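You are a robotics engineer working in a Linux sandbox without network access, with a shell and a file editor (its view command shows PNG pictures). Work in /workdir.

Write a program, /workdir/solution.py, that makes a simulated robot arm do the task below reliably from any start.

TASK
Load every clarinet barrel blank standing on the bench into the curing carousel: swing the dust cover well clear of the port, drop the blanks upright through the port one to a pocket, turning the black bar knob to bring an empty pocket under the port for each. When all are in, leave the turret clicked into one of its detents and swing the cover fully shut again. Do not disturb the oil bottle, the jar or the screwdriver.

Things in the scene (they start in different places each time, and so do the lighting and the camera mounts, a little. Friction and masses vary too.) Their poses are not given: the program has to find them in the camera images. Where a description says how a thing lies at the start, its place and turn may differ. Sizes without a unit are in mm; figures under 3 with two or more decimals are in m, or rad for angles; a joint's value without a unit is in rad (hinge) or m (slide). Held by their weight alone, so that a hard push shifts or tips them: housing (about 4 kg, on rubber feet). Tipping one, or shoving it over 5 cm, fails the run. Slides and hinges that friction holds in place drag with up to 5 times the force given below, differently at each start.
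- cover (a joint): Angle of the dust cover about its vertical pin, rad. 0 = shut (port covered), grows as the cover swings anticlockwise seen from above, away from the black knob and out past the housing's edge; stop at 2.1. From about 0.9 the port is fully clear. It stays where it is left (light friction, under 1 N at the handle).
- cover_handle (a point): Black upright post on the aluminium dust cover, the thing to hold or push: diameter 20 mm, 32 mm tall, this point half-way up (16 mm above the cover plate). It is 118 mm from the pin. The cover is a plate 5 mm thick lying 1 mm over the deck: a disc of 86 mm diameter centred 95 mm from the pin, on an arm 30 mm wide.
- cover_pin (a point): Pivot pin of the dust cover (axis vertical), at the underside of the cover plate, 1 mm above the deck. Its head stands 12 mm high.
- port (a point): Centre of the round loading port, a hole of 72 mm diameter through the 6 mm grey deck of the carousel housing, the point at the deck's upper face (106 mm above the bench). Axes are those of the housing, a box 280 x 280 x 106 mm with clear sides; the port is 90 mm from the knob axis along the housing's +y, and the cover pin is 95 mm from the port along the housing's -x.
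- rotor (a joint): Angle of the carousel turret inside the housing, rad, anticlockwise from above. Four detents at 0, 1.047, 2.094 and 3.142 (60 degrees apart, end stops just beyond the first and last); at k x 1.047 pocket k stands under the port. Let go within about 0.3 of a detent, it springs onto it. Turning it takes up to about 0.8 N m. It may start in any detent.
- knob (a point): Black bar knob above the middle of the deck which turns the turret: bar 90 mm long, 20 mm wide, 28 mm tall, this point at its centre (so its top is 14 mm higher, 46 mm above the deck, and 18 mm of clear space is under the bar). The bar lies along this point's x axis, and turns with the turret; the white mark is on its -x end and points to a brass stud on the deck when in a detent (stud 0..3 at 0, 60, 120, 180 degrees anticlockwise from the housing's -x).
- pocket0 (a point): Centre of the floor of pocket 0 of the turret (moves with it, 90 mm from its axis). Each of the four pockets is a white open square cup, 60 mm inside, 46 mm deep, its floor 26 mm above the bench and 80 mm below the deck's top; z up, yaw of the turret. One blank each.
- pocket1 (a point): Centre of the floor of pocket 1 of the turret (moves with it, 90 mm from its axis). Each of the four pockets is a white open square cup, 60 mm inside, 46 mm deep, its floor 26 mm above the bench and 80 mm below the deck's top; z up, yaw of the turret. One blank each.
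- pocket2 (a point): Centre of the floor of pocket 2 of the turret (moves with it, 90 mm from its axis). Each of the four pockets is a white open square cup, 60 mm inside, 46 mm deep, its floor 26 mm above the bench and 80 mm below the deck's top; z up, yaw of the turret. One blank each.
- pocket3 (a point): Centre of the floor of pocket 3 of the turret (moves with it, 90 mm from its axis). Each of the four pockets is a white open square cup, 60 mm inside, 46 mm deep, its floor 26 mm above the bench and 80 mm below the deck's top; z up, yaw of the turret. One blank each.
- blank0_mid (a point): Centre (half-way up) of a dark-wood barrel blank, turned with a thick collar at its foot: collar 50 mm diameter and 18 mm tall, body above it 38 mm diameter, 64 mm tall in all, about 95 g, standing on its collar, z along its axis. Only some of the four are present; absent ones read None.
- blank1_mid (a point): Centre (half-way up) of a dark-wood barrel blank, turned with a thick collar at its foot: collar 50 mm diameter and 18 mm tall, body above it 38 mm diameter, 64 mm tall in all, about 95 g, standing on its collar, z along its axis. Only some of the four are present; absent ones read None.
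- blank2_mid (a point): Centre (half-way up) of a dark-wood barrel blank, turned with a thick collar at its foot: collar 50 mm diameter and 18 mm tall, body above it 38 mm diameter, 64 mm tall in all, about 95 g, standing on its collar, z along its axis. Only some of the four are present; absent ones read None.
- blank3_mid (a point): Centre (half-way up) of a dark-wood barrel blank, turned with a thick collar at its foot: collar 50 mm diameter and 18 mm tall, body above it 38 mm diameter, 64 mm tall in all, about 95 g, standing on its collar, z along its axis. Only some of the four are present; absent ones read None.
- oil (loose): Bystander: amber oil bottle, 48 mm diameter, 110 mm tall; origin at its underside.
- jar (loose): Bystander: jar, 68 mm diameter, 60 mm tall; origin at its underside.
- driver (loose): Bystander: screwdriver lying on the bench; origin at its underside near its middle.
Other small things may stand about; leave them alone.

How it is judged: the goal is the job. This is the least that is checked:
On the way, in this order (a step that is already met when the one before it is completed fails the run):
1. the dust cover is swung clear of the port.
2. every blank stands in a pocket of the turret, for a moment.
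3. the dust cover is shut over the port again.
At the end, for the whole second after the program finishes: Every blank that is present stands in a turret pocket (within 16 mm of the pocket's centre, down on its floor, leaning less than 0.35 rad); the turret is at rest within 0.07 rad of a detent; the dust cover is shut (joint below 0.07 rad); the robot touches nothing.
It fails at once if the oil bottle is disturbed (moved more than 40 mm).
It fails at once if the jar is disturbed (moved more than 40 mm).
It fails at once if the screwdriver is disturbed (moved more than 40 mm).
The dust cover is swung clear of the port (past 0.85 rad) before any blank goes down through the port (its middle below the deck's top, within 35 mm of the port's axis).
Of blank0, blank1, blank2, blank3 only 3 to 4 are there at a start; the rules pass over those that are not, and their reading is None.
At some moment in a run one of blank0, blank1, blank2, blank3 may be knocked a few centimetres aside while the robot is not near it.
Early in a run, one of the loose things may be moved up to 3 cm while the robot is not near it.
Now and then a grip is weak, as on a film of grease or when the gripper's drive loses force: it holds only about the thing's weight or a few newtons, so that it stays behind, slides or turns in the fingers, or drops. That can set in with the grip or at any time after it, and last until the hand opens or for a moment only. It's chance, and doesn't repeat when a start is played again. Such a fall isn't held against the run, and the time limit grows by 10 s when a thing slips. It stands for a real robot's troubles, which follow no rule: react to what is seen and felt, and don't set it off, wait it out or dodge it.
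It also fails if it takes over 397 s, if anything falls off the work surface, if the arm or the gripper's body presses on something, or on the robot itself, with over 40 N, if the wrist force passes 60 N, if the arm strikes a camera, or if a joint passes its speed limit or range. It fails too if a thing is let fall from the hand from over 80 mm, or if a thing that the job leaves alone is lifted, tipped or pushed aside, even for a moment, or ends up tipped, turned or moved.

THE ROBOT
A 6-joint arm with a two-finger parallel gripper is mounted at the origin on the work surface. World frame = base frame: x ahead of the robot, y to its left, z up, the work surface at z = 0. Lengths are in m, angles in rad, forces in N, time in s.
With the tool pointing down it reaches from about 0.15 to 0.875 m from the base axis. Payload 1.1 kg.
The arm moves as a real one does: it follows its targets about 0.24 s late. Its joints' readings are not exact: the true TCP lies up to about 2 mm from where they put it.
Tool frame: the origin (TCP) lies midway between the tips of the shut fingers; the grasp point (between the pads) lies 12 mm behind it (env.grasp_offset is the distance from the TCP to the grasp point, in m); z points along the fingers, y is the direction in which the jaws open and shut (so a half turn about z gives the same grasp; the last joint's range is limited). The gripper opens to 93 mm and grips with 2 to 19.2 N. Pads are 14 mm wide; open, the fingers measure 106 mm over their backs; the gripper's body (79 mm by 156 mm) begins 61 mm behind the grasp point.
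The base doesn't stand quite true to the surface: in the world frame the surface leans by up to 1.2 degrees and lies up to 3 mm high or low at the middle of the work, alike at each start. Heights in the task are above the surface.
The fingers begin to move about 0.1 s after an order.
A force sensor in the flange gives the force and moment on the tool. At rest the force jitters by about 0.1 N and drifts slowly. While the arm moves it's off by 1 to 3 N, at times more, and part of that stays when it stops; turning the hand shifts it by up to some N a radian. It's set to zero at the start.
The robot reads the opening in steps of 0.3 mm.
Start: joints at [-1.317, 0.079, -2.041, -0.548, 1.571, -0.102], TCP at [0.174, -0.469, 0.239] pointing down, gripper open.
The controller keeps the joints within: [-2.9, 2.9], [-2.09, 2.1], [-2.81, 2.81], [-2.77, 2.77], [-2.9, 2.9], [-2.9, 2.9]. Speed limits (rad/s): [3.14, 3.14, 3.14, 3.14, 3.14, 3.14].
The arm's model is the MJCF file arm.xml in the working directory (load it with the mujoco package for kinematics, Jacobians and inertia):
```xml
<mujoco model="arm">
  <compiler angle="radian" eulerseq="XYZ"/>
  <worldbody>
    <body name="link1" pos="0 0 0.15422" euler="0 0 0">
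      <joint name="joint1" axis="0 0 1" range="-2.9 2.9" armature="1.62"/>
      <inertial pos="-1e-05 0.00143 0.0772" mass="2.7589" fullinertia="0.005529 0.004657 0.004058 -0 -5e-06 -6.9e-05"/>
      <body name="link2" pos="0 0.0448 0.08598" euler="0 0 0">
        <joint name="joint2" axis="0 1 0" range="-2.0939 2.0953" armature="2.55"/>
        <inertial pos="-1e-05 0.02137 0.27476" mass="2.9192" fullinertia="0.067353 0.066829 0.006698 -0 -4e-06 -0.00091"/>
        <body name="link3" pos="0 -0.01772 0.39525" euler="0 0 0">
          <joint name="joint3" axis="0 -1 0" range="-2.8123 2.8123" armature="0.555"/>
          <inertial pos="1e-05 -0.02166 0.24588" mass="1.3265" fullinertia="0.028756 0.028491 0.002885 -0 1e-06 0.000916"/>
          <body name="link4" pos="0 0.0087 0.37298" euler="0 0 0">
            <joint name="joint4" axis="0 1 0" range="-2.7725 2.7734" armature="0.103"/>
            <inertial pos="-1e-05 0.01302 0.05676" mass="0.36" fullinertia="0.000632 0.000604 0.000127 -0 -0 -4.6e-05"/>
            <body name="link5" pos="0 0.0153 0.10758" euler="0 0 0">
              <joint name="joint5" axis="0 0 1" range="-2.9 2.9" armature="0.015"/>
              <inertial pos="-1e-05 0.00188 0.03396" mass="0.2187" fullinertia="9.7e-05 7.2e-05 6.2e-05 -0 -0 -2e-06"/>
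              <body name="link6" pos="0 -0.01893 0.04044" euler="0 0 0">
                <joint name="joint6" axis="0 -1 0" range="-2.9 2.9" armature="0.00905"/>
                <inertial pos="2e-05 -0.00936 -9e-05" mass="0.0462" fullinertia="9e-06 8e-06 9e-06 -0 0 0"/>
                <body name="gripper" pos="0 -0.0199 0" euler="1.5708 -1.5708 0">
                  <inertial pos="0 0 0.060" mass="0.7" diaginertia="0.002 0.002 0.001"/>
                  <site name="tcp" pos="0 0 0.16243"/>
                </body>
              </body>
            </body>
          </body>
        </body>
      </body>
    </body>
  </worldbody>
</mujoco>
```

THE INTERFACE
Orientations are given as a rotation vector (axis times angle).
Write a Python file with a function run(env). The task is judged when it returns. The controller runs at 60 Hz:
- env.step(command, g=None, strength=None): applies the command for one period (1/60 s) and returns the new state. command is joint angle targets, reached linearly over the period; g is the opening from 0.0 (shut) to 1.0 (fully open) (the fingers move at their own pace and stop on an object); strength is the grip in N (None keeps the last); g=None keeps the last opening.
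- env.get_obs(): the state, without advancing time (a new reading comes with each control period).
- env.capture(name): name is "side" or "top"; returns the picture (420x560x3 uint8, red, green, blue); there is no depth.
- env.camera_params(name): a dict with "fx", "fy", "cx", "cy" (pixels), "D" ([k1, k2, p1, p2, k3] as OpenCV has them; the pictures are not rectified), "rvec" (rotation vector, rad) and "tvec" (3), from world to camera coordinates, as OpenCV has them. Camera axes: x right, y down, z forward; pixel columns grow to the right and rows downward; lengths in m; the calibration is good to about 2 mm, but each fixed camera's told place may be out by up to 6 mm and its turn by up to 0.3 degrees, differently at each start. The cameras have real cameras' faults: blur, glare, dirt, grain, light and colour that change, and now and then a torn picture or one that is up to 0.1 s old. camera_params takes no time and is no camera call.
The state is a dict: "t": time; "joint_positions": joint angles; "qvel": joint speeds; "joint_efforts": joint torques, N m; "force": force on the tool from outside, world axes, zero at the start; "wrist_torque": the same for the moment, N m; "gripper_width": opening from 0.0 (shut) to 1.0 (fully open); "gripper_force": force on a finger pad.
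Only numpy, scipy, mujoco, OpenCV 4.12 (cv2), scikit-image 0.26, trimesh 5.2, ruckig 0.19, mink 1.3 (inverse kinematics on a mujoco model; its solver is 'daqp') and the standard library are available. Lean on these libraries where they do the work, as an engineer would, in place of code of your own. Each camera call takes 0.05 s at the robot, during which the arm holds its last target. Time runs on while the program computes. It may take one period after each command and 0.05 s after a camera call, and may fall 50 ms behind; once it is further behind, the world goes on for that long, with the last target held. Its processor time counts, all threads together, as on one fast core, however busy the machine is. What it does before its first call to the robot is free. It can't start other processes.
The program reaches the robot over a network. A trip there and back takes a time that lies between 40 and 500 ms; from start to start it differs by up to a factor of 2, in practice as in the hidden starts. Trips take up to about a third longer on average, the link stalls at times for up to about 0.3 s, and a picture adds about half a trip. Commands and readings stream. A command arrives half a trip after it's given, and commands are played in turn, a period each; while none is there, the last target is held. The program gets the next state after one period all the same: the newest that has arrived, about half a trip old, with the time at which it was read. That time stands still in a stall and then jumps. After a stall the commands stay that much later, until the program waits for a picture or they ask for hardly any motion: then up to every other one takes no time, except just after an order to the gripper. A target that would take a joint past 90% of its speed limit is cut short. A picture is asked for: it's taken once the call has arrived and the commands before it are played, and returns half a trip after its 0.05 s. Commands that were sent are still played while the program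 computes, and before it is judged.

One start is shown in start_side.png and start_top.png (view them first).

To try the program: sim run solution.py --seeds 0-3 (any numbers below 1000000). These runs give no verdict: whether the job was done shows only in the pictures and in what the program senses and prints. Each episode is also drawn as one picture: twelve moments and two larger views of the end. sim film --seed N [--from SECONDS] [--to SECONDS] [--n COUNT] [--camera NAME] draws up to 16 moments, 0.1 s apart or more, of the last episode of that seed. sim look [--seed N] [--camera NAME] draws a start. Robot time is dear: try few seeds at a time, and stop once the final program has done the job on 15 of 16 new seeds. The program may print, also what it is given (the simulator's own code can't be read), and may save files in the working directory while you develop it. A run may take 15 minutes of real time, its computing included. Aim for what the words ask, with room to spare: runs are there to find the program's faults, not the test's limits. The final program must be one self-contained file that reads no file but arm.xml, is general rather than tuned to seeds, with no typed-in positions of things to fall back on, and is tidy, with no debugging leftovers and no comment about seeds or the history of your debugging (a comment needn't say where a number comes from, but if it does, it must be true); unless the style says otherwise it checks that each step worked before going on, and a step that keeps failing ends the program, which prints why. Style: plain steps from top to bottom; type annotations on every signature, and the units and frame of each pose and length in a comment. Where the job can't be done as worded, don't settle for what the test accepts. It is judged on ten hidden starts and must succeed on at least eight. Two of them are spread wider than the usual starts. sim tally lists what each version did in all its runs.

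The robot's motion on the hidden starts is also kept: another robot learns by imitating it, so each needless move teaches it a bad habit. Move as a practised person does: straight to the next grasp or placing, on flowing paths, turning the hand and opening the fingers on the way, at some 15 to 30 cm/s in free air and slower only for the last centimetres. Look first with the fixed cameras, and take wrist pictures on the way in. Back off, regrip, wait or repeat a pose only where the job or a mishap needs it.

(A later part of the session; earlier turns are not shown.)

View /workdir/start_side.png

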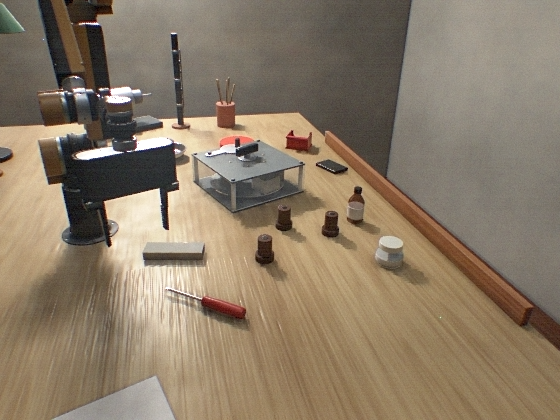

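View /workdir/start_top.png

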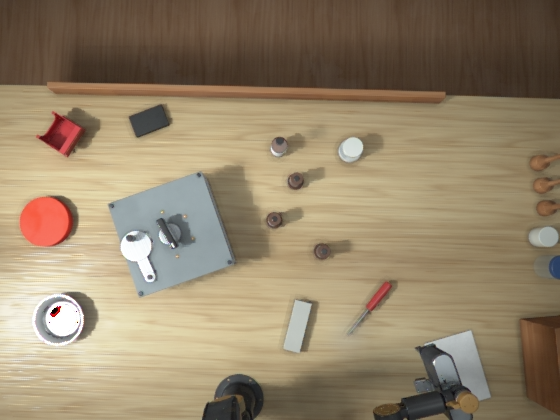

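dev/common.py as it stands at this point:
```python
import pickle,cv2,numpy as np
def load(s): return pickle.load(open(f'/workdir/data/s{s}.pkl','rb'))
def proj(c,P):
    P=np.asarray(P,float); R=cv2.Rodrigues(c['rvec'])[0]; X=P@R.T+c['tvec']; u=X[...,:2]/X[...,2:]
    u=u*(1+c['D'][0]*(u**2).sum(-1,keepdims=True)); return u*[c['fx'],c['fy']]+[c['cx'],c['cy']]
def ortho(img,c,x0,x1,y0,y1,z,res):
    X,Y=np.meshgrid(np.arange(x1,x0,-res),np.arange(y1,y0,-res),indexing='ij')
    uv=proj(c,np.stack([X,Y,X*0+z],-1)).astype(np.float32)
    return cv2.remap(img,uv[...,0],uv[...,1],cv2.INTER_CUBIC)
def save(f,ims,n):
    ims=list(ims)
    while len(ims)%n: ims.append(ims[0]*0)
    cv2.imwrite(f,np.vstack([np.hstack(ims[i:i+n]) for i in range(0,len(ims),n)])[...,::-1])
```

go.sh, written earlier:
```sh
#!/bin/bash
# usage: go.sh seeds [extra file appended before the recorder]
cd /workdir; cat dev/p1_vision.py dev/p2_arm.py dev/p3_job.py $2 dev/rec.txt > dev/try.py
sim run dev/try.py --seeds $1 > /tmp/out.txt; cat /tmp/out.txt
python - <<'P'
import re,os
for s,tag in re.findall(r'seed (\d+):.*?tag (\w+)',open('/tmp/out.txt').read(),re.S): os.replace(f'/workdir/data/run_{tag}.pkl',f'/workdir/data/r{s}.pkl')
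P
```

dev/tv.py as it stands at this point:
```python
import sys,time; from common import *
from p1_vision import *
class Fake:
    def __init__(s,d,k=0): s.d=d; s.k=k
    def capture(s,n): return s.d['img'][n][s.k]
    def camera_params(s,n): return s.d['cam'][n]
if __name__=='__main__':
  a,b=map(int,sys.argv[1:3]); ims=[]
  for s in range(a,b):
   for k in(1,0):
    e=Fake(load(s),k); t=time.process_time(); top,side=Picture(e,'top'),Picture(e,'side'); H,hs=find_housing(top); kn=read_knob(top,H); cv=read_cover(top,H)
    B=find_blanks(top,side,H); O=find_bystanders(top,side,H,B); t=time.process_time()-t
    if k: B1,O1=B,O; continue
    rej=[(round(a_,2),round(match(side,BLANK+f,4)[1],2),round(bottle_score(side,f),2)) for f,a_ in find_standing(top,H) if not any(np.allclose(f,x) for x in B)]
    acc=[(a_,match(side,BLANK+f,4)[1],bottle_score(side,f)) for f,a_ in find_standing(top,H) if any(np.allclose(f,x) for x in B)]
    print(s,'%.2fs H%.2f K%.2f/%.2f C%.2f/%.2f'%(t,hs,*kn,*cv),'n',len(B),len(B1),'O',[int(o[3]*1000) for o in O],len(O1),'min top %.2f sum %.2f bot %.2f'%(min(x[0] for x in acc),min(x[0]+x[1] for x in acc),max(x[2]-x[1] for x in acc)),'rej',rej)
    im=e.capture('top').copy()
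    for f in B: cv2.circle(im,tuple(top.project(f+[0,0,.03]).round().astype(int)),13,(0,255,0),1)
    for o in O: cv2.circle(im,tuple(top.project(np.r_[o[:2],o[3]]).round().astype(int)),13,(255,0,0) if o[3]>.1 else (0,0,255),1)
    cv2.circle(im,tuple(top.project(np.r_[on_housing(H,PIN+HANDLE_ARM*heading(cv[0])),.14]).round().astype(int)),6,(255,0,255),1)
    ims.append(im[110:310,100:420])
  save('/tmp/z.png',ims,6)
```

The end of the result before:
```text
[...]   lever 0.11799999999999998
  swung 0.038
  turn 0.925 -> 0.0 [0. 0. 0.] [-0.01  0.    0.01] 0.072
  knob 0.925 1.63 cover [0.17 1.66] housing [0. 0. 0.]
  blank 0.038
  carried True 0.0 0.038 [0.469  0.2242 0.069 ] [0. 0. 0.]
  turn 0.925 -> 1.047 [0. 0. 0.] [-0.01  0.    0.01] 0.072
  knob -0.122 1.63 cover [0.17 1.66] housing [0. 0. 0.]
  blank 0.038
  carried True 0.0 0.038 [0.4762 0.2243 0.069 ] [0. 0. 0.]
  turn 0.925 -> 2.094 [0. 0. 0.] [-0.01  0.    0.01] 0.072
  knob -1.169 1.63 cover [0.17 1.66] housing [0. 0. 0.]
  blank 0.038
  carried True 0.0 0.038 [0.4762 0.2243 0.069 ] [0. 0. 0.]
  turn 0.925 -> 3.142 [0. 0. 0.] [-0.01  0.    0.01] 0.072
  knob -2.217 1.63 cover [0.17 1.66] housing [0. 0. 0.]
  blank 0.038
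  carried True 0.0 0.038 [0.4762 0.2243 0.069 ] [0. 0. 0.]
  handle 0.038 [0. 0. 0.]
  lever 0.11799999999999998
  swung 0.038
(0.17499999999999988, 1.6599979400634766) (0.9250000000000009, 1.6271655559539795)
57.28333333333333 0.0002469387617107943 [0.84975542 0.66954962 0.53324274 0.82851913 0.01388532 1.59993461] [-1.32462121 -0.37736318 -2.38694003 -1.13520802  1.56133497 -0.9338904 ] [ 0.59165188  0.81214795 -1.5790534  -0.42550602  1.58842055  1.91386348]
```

```bash
cd /workdir; dev/go.sh 2-3
```

```text
seed 2: ran (64.58 s, 0.3 s of it while the program computed)
  peaks (forces smoothed over 0.04 s; joint_speed as a share of its limit): {'wrist_N': 19.01, 'joint_speed': 0.61}
  printed:
      t=0.7 lid [ 0.182 -0.468  0.408] [ 3.2 -1.5] 0.91 pred [0. 0.] resid [ 0. -0.  0.]
    [ 0.564  0.089 -0.149] 1.2250000000000012 0.17499999999999988 4
      t=5.0 lid [0.598 0.197 0.284] [7.6 0.9] 0.77 pred [ 2.6 -1.3] resid [ 0.3 -0.1  1. ]
      handle 0.019566752577319588 [-2.4 -0.3  1.8]
      lever 0.12227436235656544
      swung 0.019566752577319588
      t=11.4 lid [0.556 0.089 0.293] [6.8 0.2] 0.61 pred [6.8 0.4] resid [-0.4 -0.1 -0.2]
      turn 1.225 -> 0.0 [-0.8 -0.7  1. ] [-0.15  0.12  0.16] 0.07195515463917526
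      t=13.9 lid [ 0.472 -0.119  0.203] [ 6.7 -1.5] 0.59 pred [ 6.  -0.5] resid [ 0.5 -0.1  1.2]
      knob -0.01 1.56 cover [1.24 1.73] housing [-0.0002 -0.0003  0.    ]
      blank 0.0375555412371134
      carried True -0.0005 0.0375555412371134 [0.5702 0.1776 0.084 ] [-1.2 -0.3 -2. ]
      t=22.6 lid [0.556 0.089 0.293] [7.  0.3] 0.66 pred [6.9 0.1] resid [-0.2  0.1 -0. ]
      turn -0.01 -> 1.047 [-2.5  2.8  1.9] [ 0.53  0.51 -0.14] 0.07195515463917526
      t=25.5 lid [ 0.461 -0.253  0.203] [ 5.2 -1.4] 0.63 pred [ 6.  -1.6] resid [ 0.2 -0.   0.8]
      knob -0.032 1.63 cover [1.24 1.73] housing [-0.0002 -0.0003  0.0013]
      blank 0.0375555412371134
      carried True 0.0 0.0375555412371134 [0.5723 0.1778 0.0853] [ 0.4 -0.3 -1.4]
      t=34.7 lid [0.556 0.089 0.293] [6.9 0.9] 0.76 pred [6.9 0.1] resid [-0.6  0.2 -0.3]
      turn 1.015 -> 2.094 [-5.5  2.4  2.9] [ 0.09  0.92 -0.21] 0.07195515463917526
      t=38.1 lid [ 0.362 -0.305  0.202] [ 5.5 -0.9] 0.74 pred [ 5.1 -1.4] resid [ 0.2 -0.1  0.5]
      knob -0.004 1.54 cover [1.24 1.73] housing [-0.0002  0.      0.0013]
      blank 0.0375555412371134
      carried True 0.0002 0.0375555412371134 [0.5699 0.1782 0.0811] [-0.1  0.6  0.5]
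      t=47.9 lid [0.556 0.089 0.293] [7.  0.6] 0.63 pred [6.9 0.3] resid [-0.6 -0.2 -0.4]
      turn 2.09 -> 3.142 [-4.1  1.   2. ] [-0.14  0.5  -0.18] 0.07195515463917526
      t=51.6 lid [ 0.575 -0.42   0.203] [ 5.4 -1.9] 0.62 pred [ 5.8 -2.2] resid [0.2 0.1 1.1]
      knob -0.012 1.51 cover [1.24 1.71] housing [-0.0002 -0.0005  0.    ]
      blank 0.0375555412371134
      carried True 0.0001 0.0375555412371134 [0.5705 0.178  0.0851] [-0.   0.8 -1.7]
      t=60.0 lid [0.529 0.297 0.284] [7.6 1.7] 0.84 pred [7.1 1.3] resid [ 0.2 -0.   0.9]
      handle 0.019566752577319588 [-1.5 -0.6  2.1]
      lever 0.11818199815222948
      swung 0.019566752577319588
      t=63.1 lid [0.593 0.173 0.379] [6.9 0.6] 0.81 pred [7.1 1. ] resid [-0.1 -0.3 -1.7]
    (-2.7755575615628914e-17, 1.5396203994750977) (3.1350000000000033, 1.4066457748413086)
    tag 0ca8fac4
seed 3: ran (43.23 s, 0.27 s of it while the program computed)
  peaks (forces smoothed over 0.04 s; joint_speed as a share of its limit): {'wrist_N': 16.69, 'joint_speed': 0.4}
  printed:
      t=0.7 lid [ 0.182 -0.468  0.408] [-1.2 -5.1] 0.82 pred [0. 0.] resid [ 0. -0.  0.]
    [0.472 0.13  0.005] 0.9250000000000009 0.17499999999999988 4
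      t=5.0 lid [0.494 0.245 0.284] [ 2.3 -3.1] 0.67 pred [-0.8 -3.9] resid [ 0.3 -0.   1. ]
      handle 0.019566752577319588 [-2.8  0.4  0.7]
      lever 0.1208171112321221
      swung 0.019566752577319588
      t=11.3 lid [0.47  0.134 0.293] [ 1.6 -3.3] 0.8 pred [ 1.8 -3.3] resid [-0.7  1.  -0.2]
      turn 0.925 -> 0.0 [-4.3  3.5  1.3] [0.64 0.65 0.22] 0.07195515463917526
      t=13.9 lid [ 0.509 -0.145  0.203] [ 0.1 -5. ] 0.66 pred [ 1.2 -4.3] resid [0.2 0.  1. ]
      knob -0.025 1.5 cover [1.23 1.55] housing [0.     0.0003 0.0013]
      blank 0.0375555412371134
      carried True -0.0004 0.0375555412371134 [0.4723 0.2236 0.0879] [ 1.1 -1.2 -2.5]
      t=22.7 lid [0.471 0.134 0.293] [ 1.8 -3.4] 0.81 pred [ 1.5 -3.4] resid [0.  1.  0.2]
      turn -0.025 -> 1.047 [-3.9  3.8  3.4] [ 0.61  0.69 -0.19] 0.07195515463917526
      t=25.6 lid [ 0.512 -0.228  0.203] [ 0.3 -4.8] 0.7 pred [ 0.3 -5. ] resid [0.2 0.1 1. ]
      knob -0.027 1.65 cover [1.23 1.52] housing [0.     0.     0.0025]
      blank 0.0375555412371134
      carried True 0.0001 0.0375555412371134 [0.4724 0.2241 0.0807] [-0.9  0.2 -2.3]
      t=34.5 lid [0.471 0.134 0.293] [ 1.7 -3. ] 0.78 pred [ 1.6 -3.4] resid [-0.2  0.2 -0. ]
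      turn 1.02 -> 2.094 [-0.8  1.4  1. ] [ 0.23 -0.01 -0.18] 0.07195515463917526
      t=38.0 lid [ 0.589 -0.325  0.203] [ 0.9 -5.6] 0.7 pred [ 0.3 -5.4] resid [ 0.1 -0.   0.8]
      knob 0.001 1.55 cover [1.23 1.49] housing [0.     0.     0.0025]
      blank 0.003155927835051546
      carried False -0.0001 0.002209149484536083 [ 0.5888 -0.3253  0.0412] [-0.1  0.   0.2]
      t=41.5 lid [ 0.589 -0.325  0.381] [ 0.4 -5.2] 0.8 pred [ 0.7 -5.2] resid [ 0.  0. -0.]
    Stopped: carry
    tag c093fd9a
seed 2 drawn, picture: /workdir/pics/film_83_2.png
seed 3 drawn, picture: /workdir/pics/film_83_3.png
2 run
```

```bash
cd /workdir; sim film --seed 3 --from 34 --to 40 --n 16 --camera side
```

View /workdir/pics/film_83_2.png

```text
picture: /workdir/pics/part_1_3.png
```

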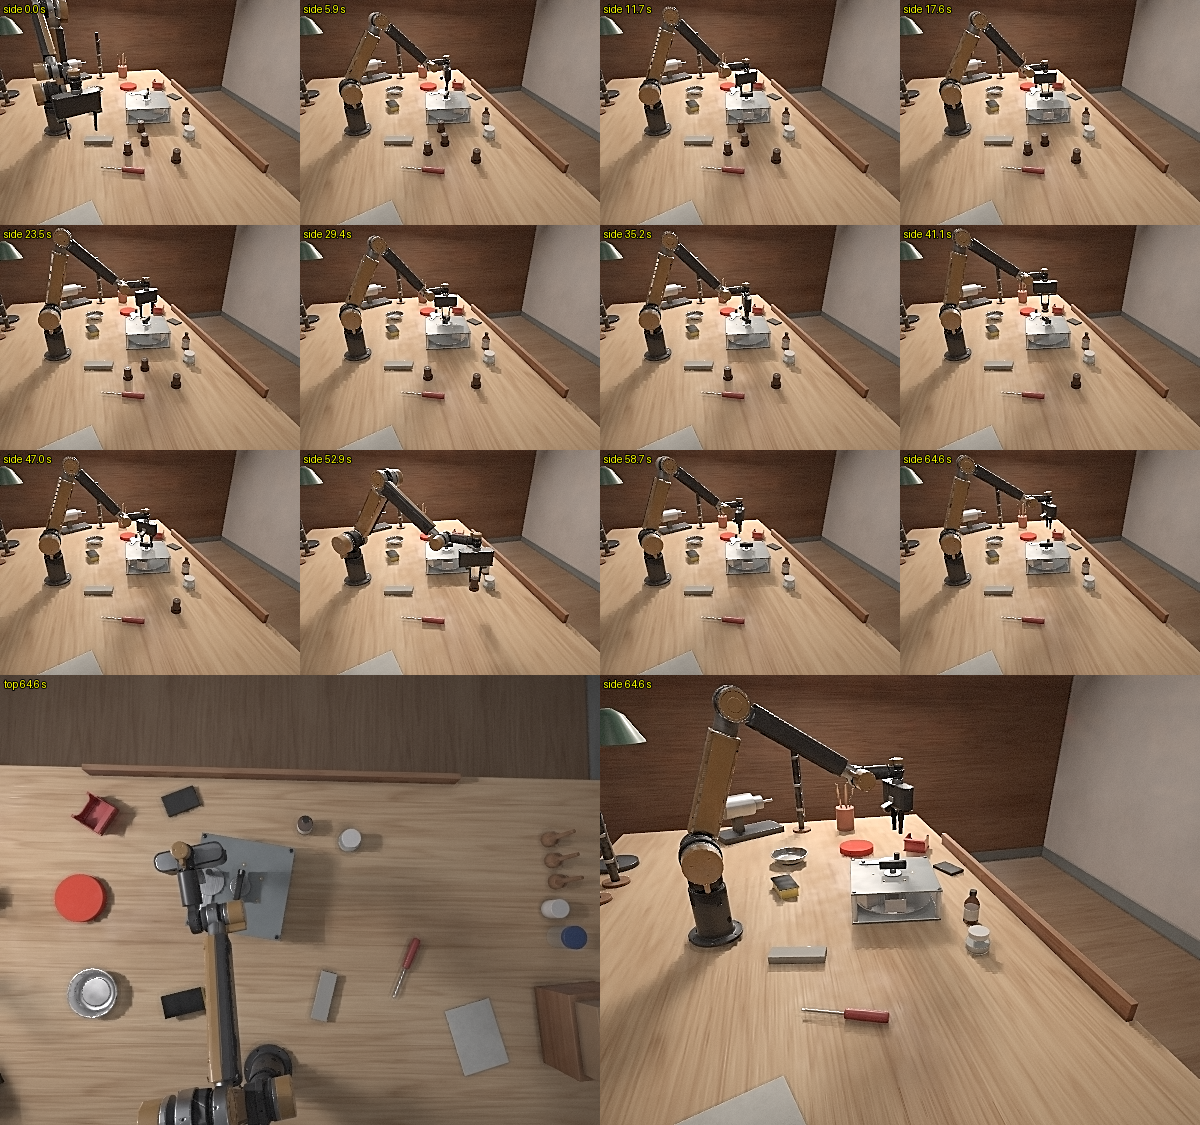

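View /workdir/pics/part_1_3.png

```bash
cd /workdir/dev; cat > pics.py <<'E'
import sys; from common import *
d=pickle.load(open(f'../data/r{sys.argv[1]}.pkl','rb')); P=d['pics'][int(sys.argv[2]):int(sys.argv[3]) if len(sys.argv)>3 else None]; ims=[]
for n,im,o,k in P:
    x=cv2.resize(im[90:330,60:460],None,fx=1.5,fy=1.5,interpolation=cv2.INTER_CUBIC); cv2.putText(x,'%.1f'%o['t'],(5,20),0,.7,(255,0,0),2); ims.append(x)
save('/tmp/z.png',ims,3)
E
python pics.py 3 6
```

View /tmp/z.png

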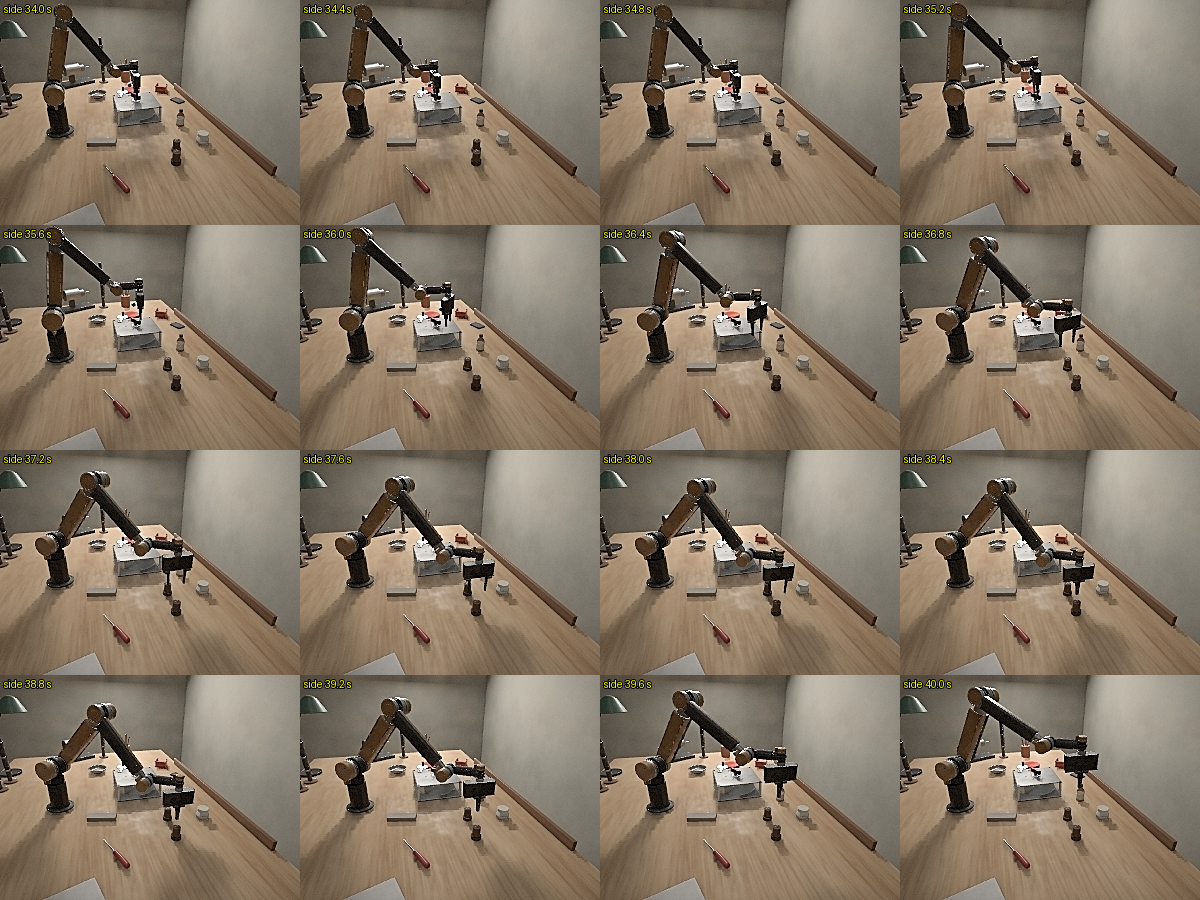

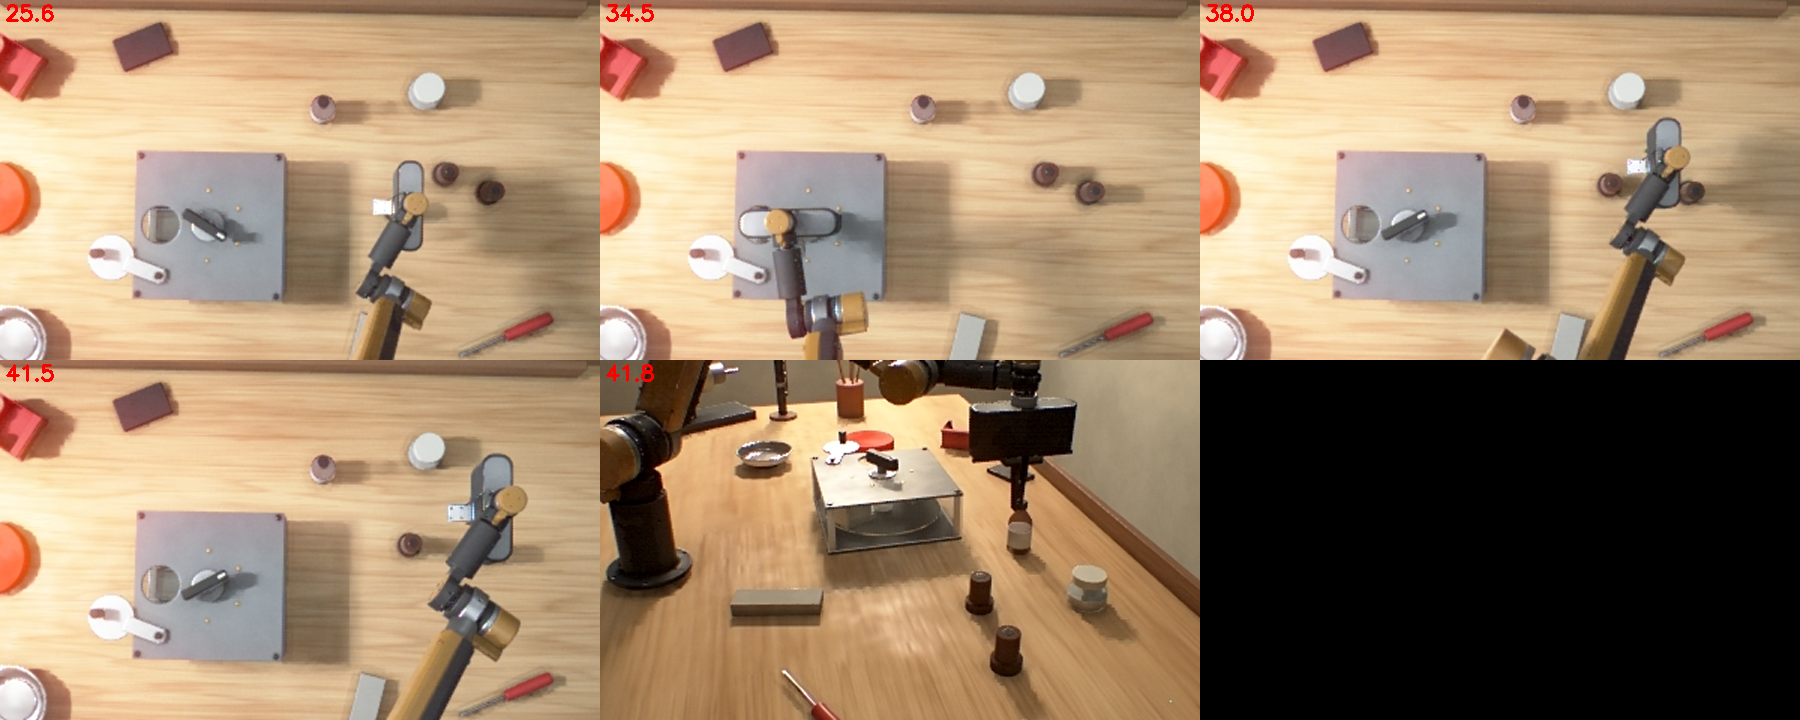

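```bash
cd /workdir/dev; cat > plot.py <<'E'
import sys,os; from common import *
exec(open('/workdir/dev/armlib.txt').read())
def plot(f,t,series,t0,t1,W=1800,H=170):
    rows=[]
    for name,Y in series:
        im=np.full((H,W,3),255,np.uint8); Y=np.array(Y).reshape(len(t),-1); k=(t>=t0)&(t<=t1); lo,hi=Y[k].min(),Y[k].max()+1e-9
        for s in range(int(t0),int(t1)+1):
            x=int((s-t0)/(t1-t0)*W); im[:,min(max(x,0),W-1)]=225; cv2.putText(im,str(s),(x,H-3),0,.35,(0,0,0))
        if lo<0<hi: im[int(H-10-(0-lo)/(hi-lo)*(H-20))]=200
        for y,c in zip(Y.T,[(220,0,0),(0,150,0),(0,0,220)]):
            cv2.polylines(im,[np.c_[(t[k]-t0)/(t1-t0)*W,H-10-(y[k]-lo)/(hi-lo)*(H-20)].astype(np.int32)],False,c,1,cv2.LINE_AA)
        cv2.putText(im,'%s [%.3f, %.3f]'%(name,lo,hi),(5,15),0,.5,(0,0,0)); im[-1]=0; rows.append(im)
    cv2.imwrite(f,np.vstack(rows)[...,::-1])
d=pickle.load(open(f'/workdir/data/r{sys.argv[1]}.pkl','rb')); L=[l for i,l in enumerate(d['log']) if i==0 or l[2]['t']>d['log'][i-1][2]['t']]
t=np.array([l[2]['t'] for l in L]); P=np.array([fk(l[2]['joint_positions'])[0] for l in L]); g=lambda k:np.array([l[2][k] for l in L])
v=np.linalg.norm(np.gradient(P,t,axis=0),axis=1)
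plot('/tmp/p.png',t,[('speed',v),('z',P[:,2]),('q6',g('joint_positions')[:,5]),('F',g('force')),('Tz',g('wrist_torque')[:,2]),('w',g('gripper_width')*.093),('gf',g('gripper_force'))],float(sys.argv[2]) if len(sys.argv)>2 else 0,float(sys.argv[3]) if len(sys.argv)>3 else t[-1])
E
python plot.py 2 0 36
```

View /tmp/p.png

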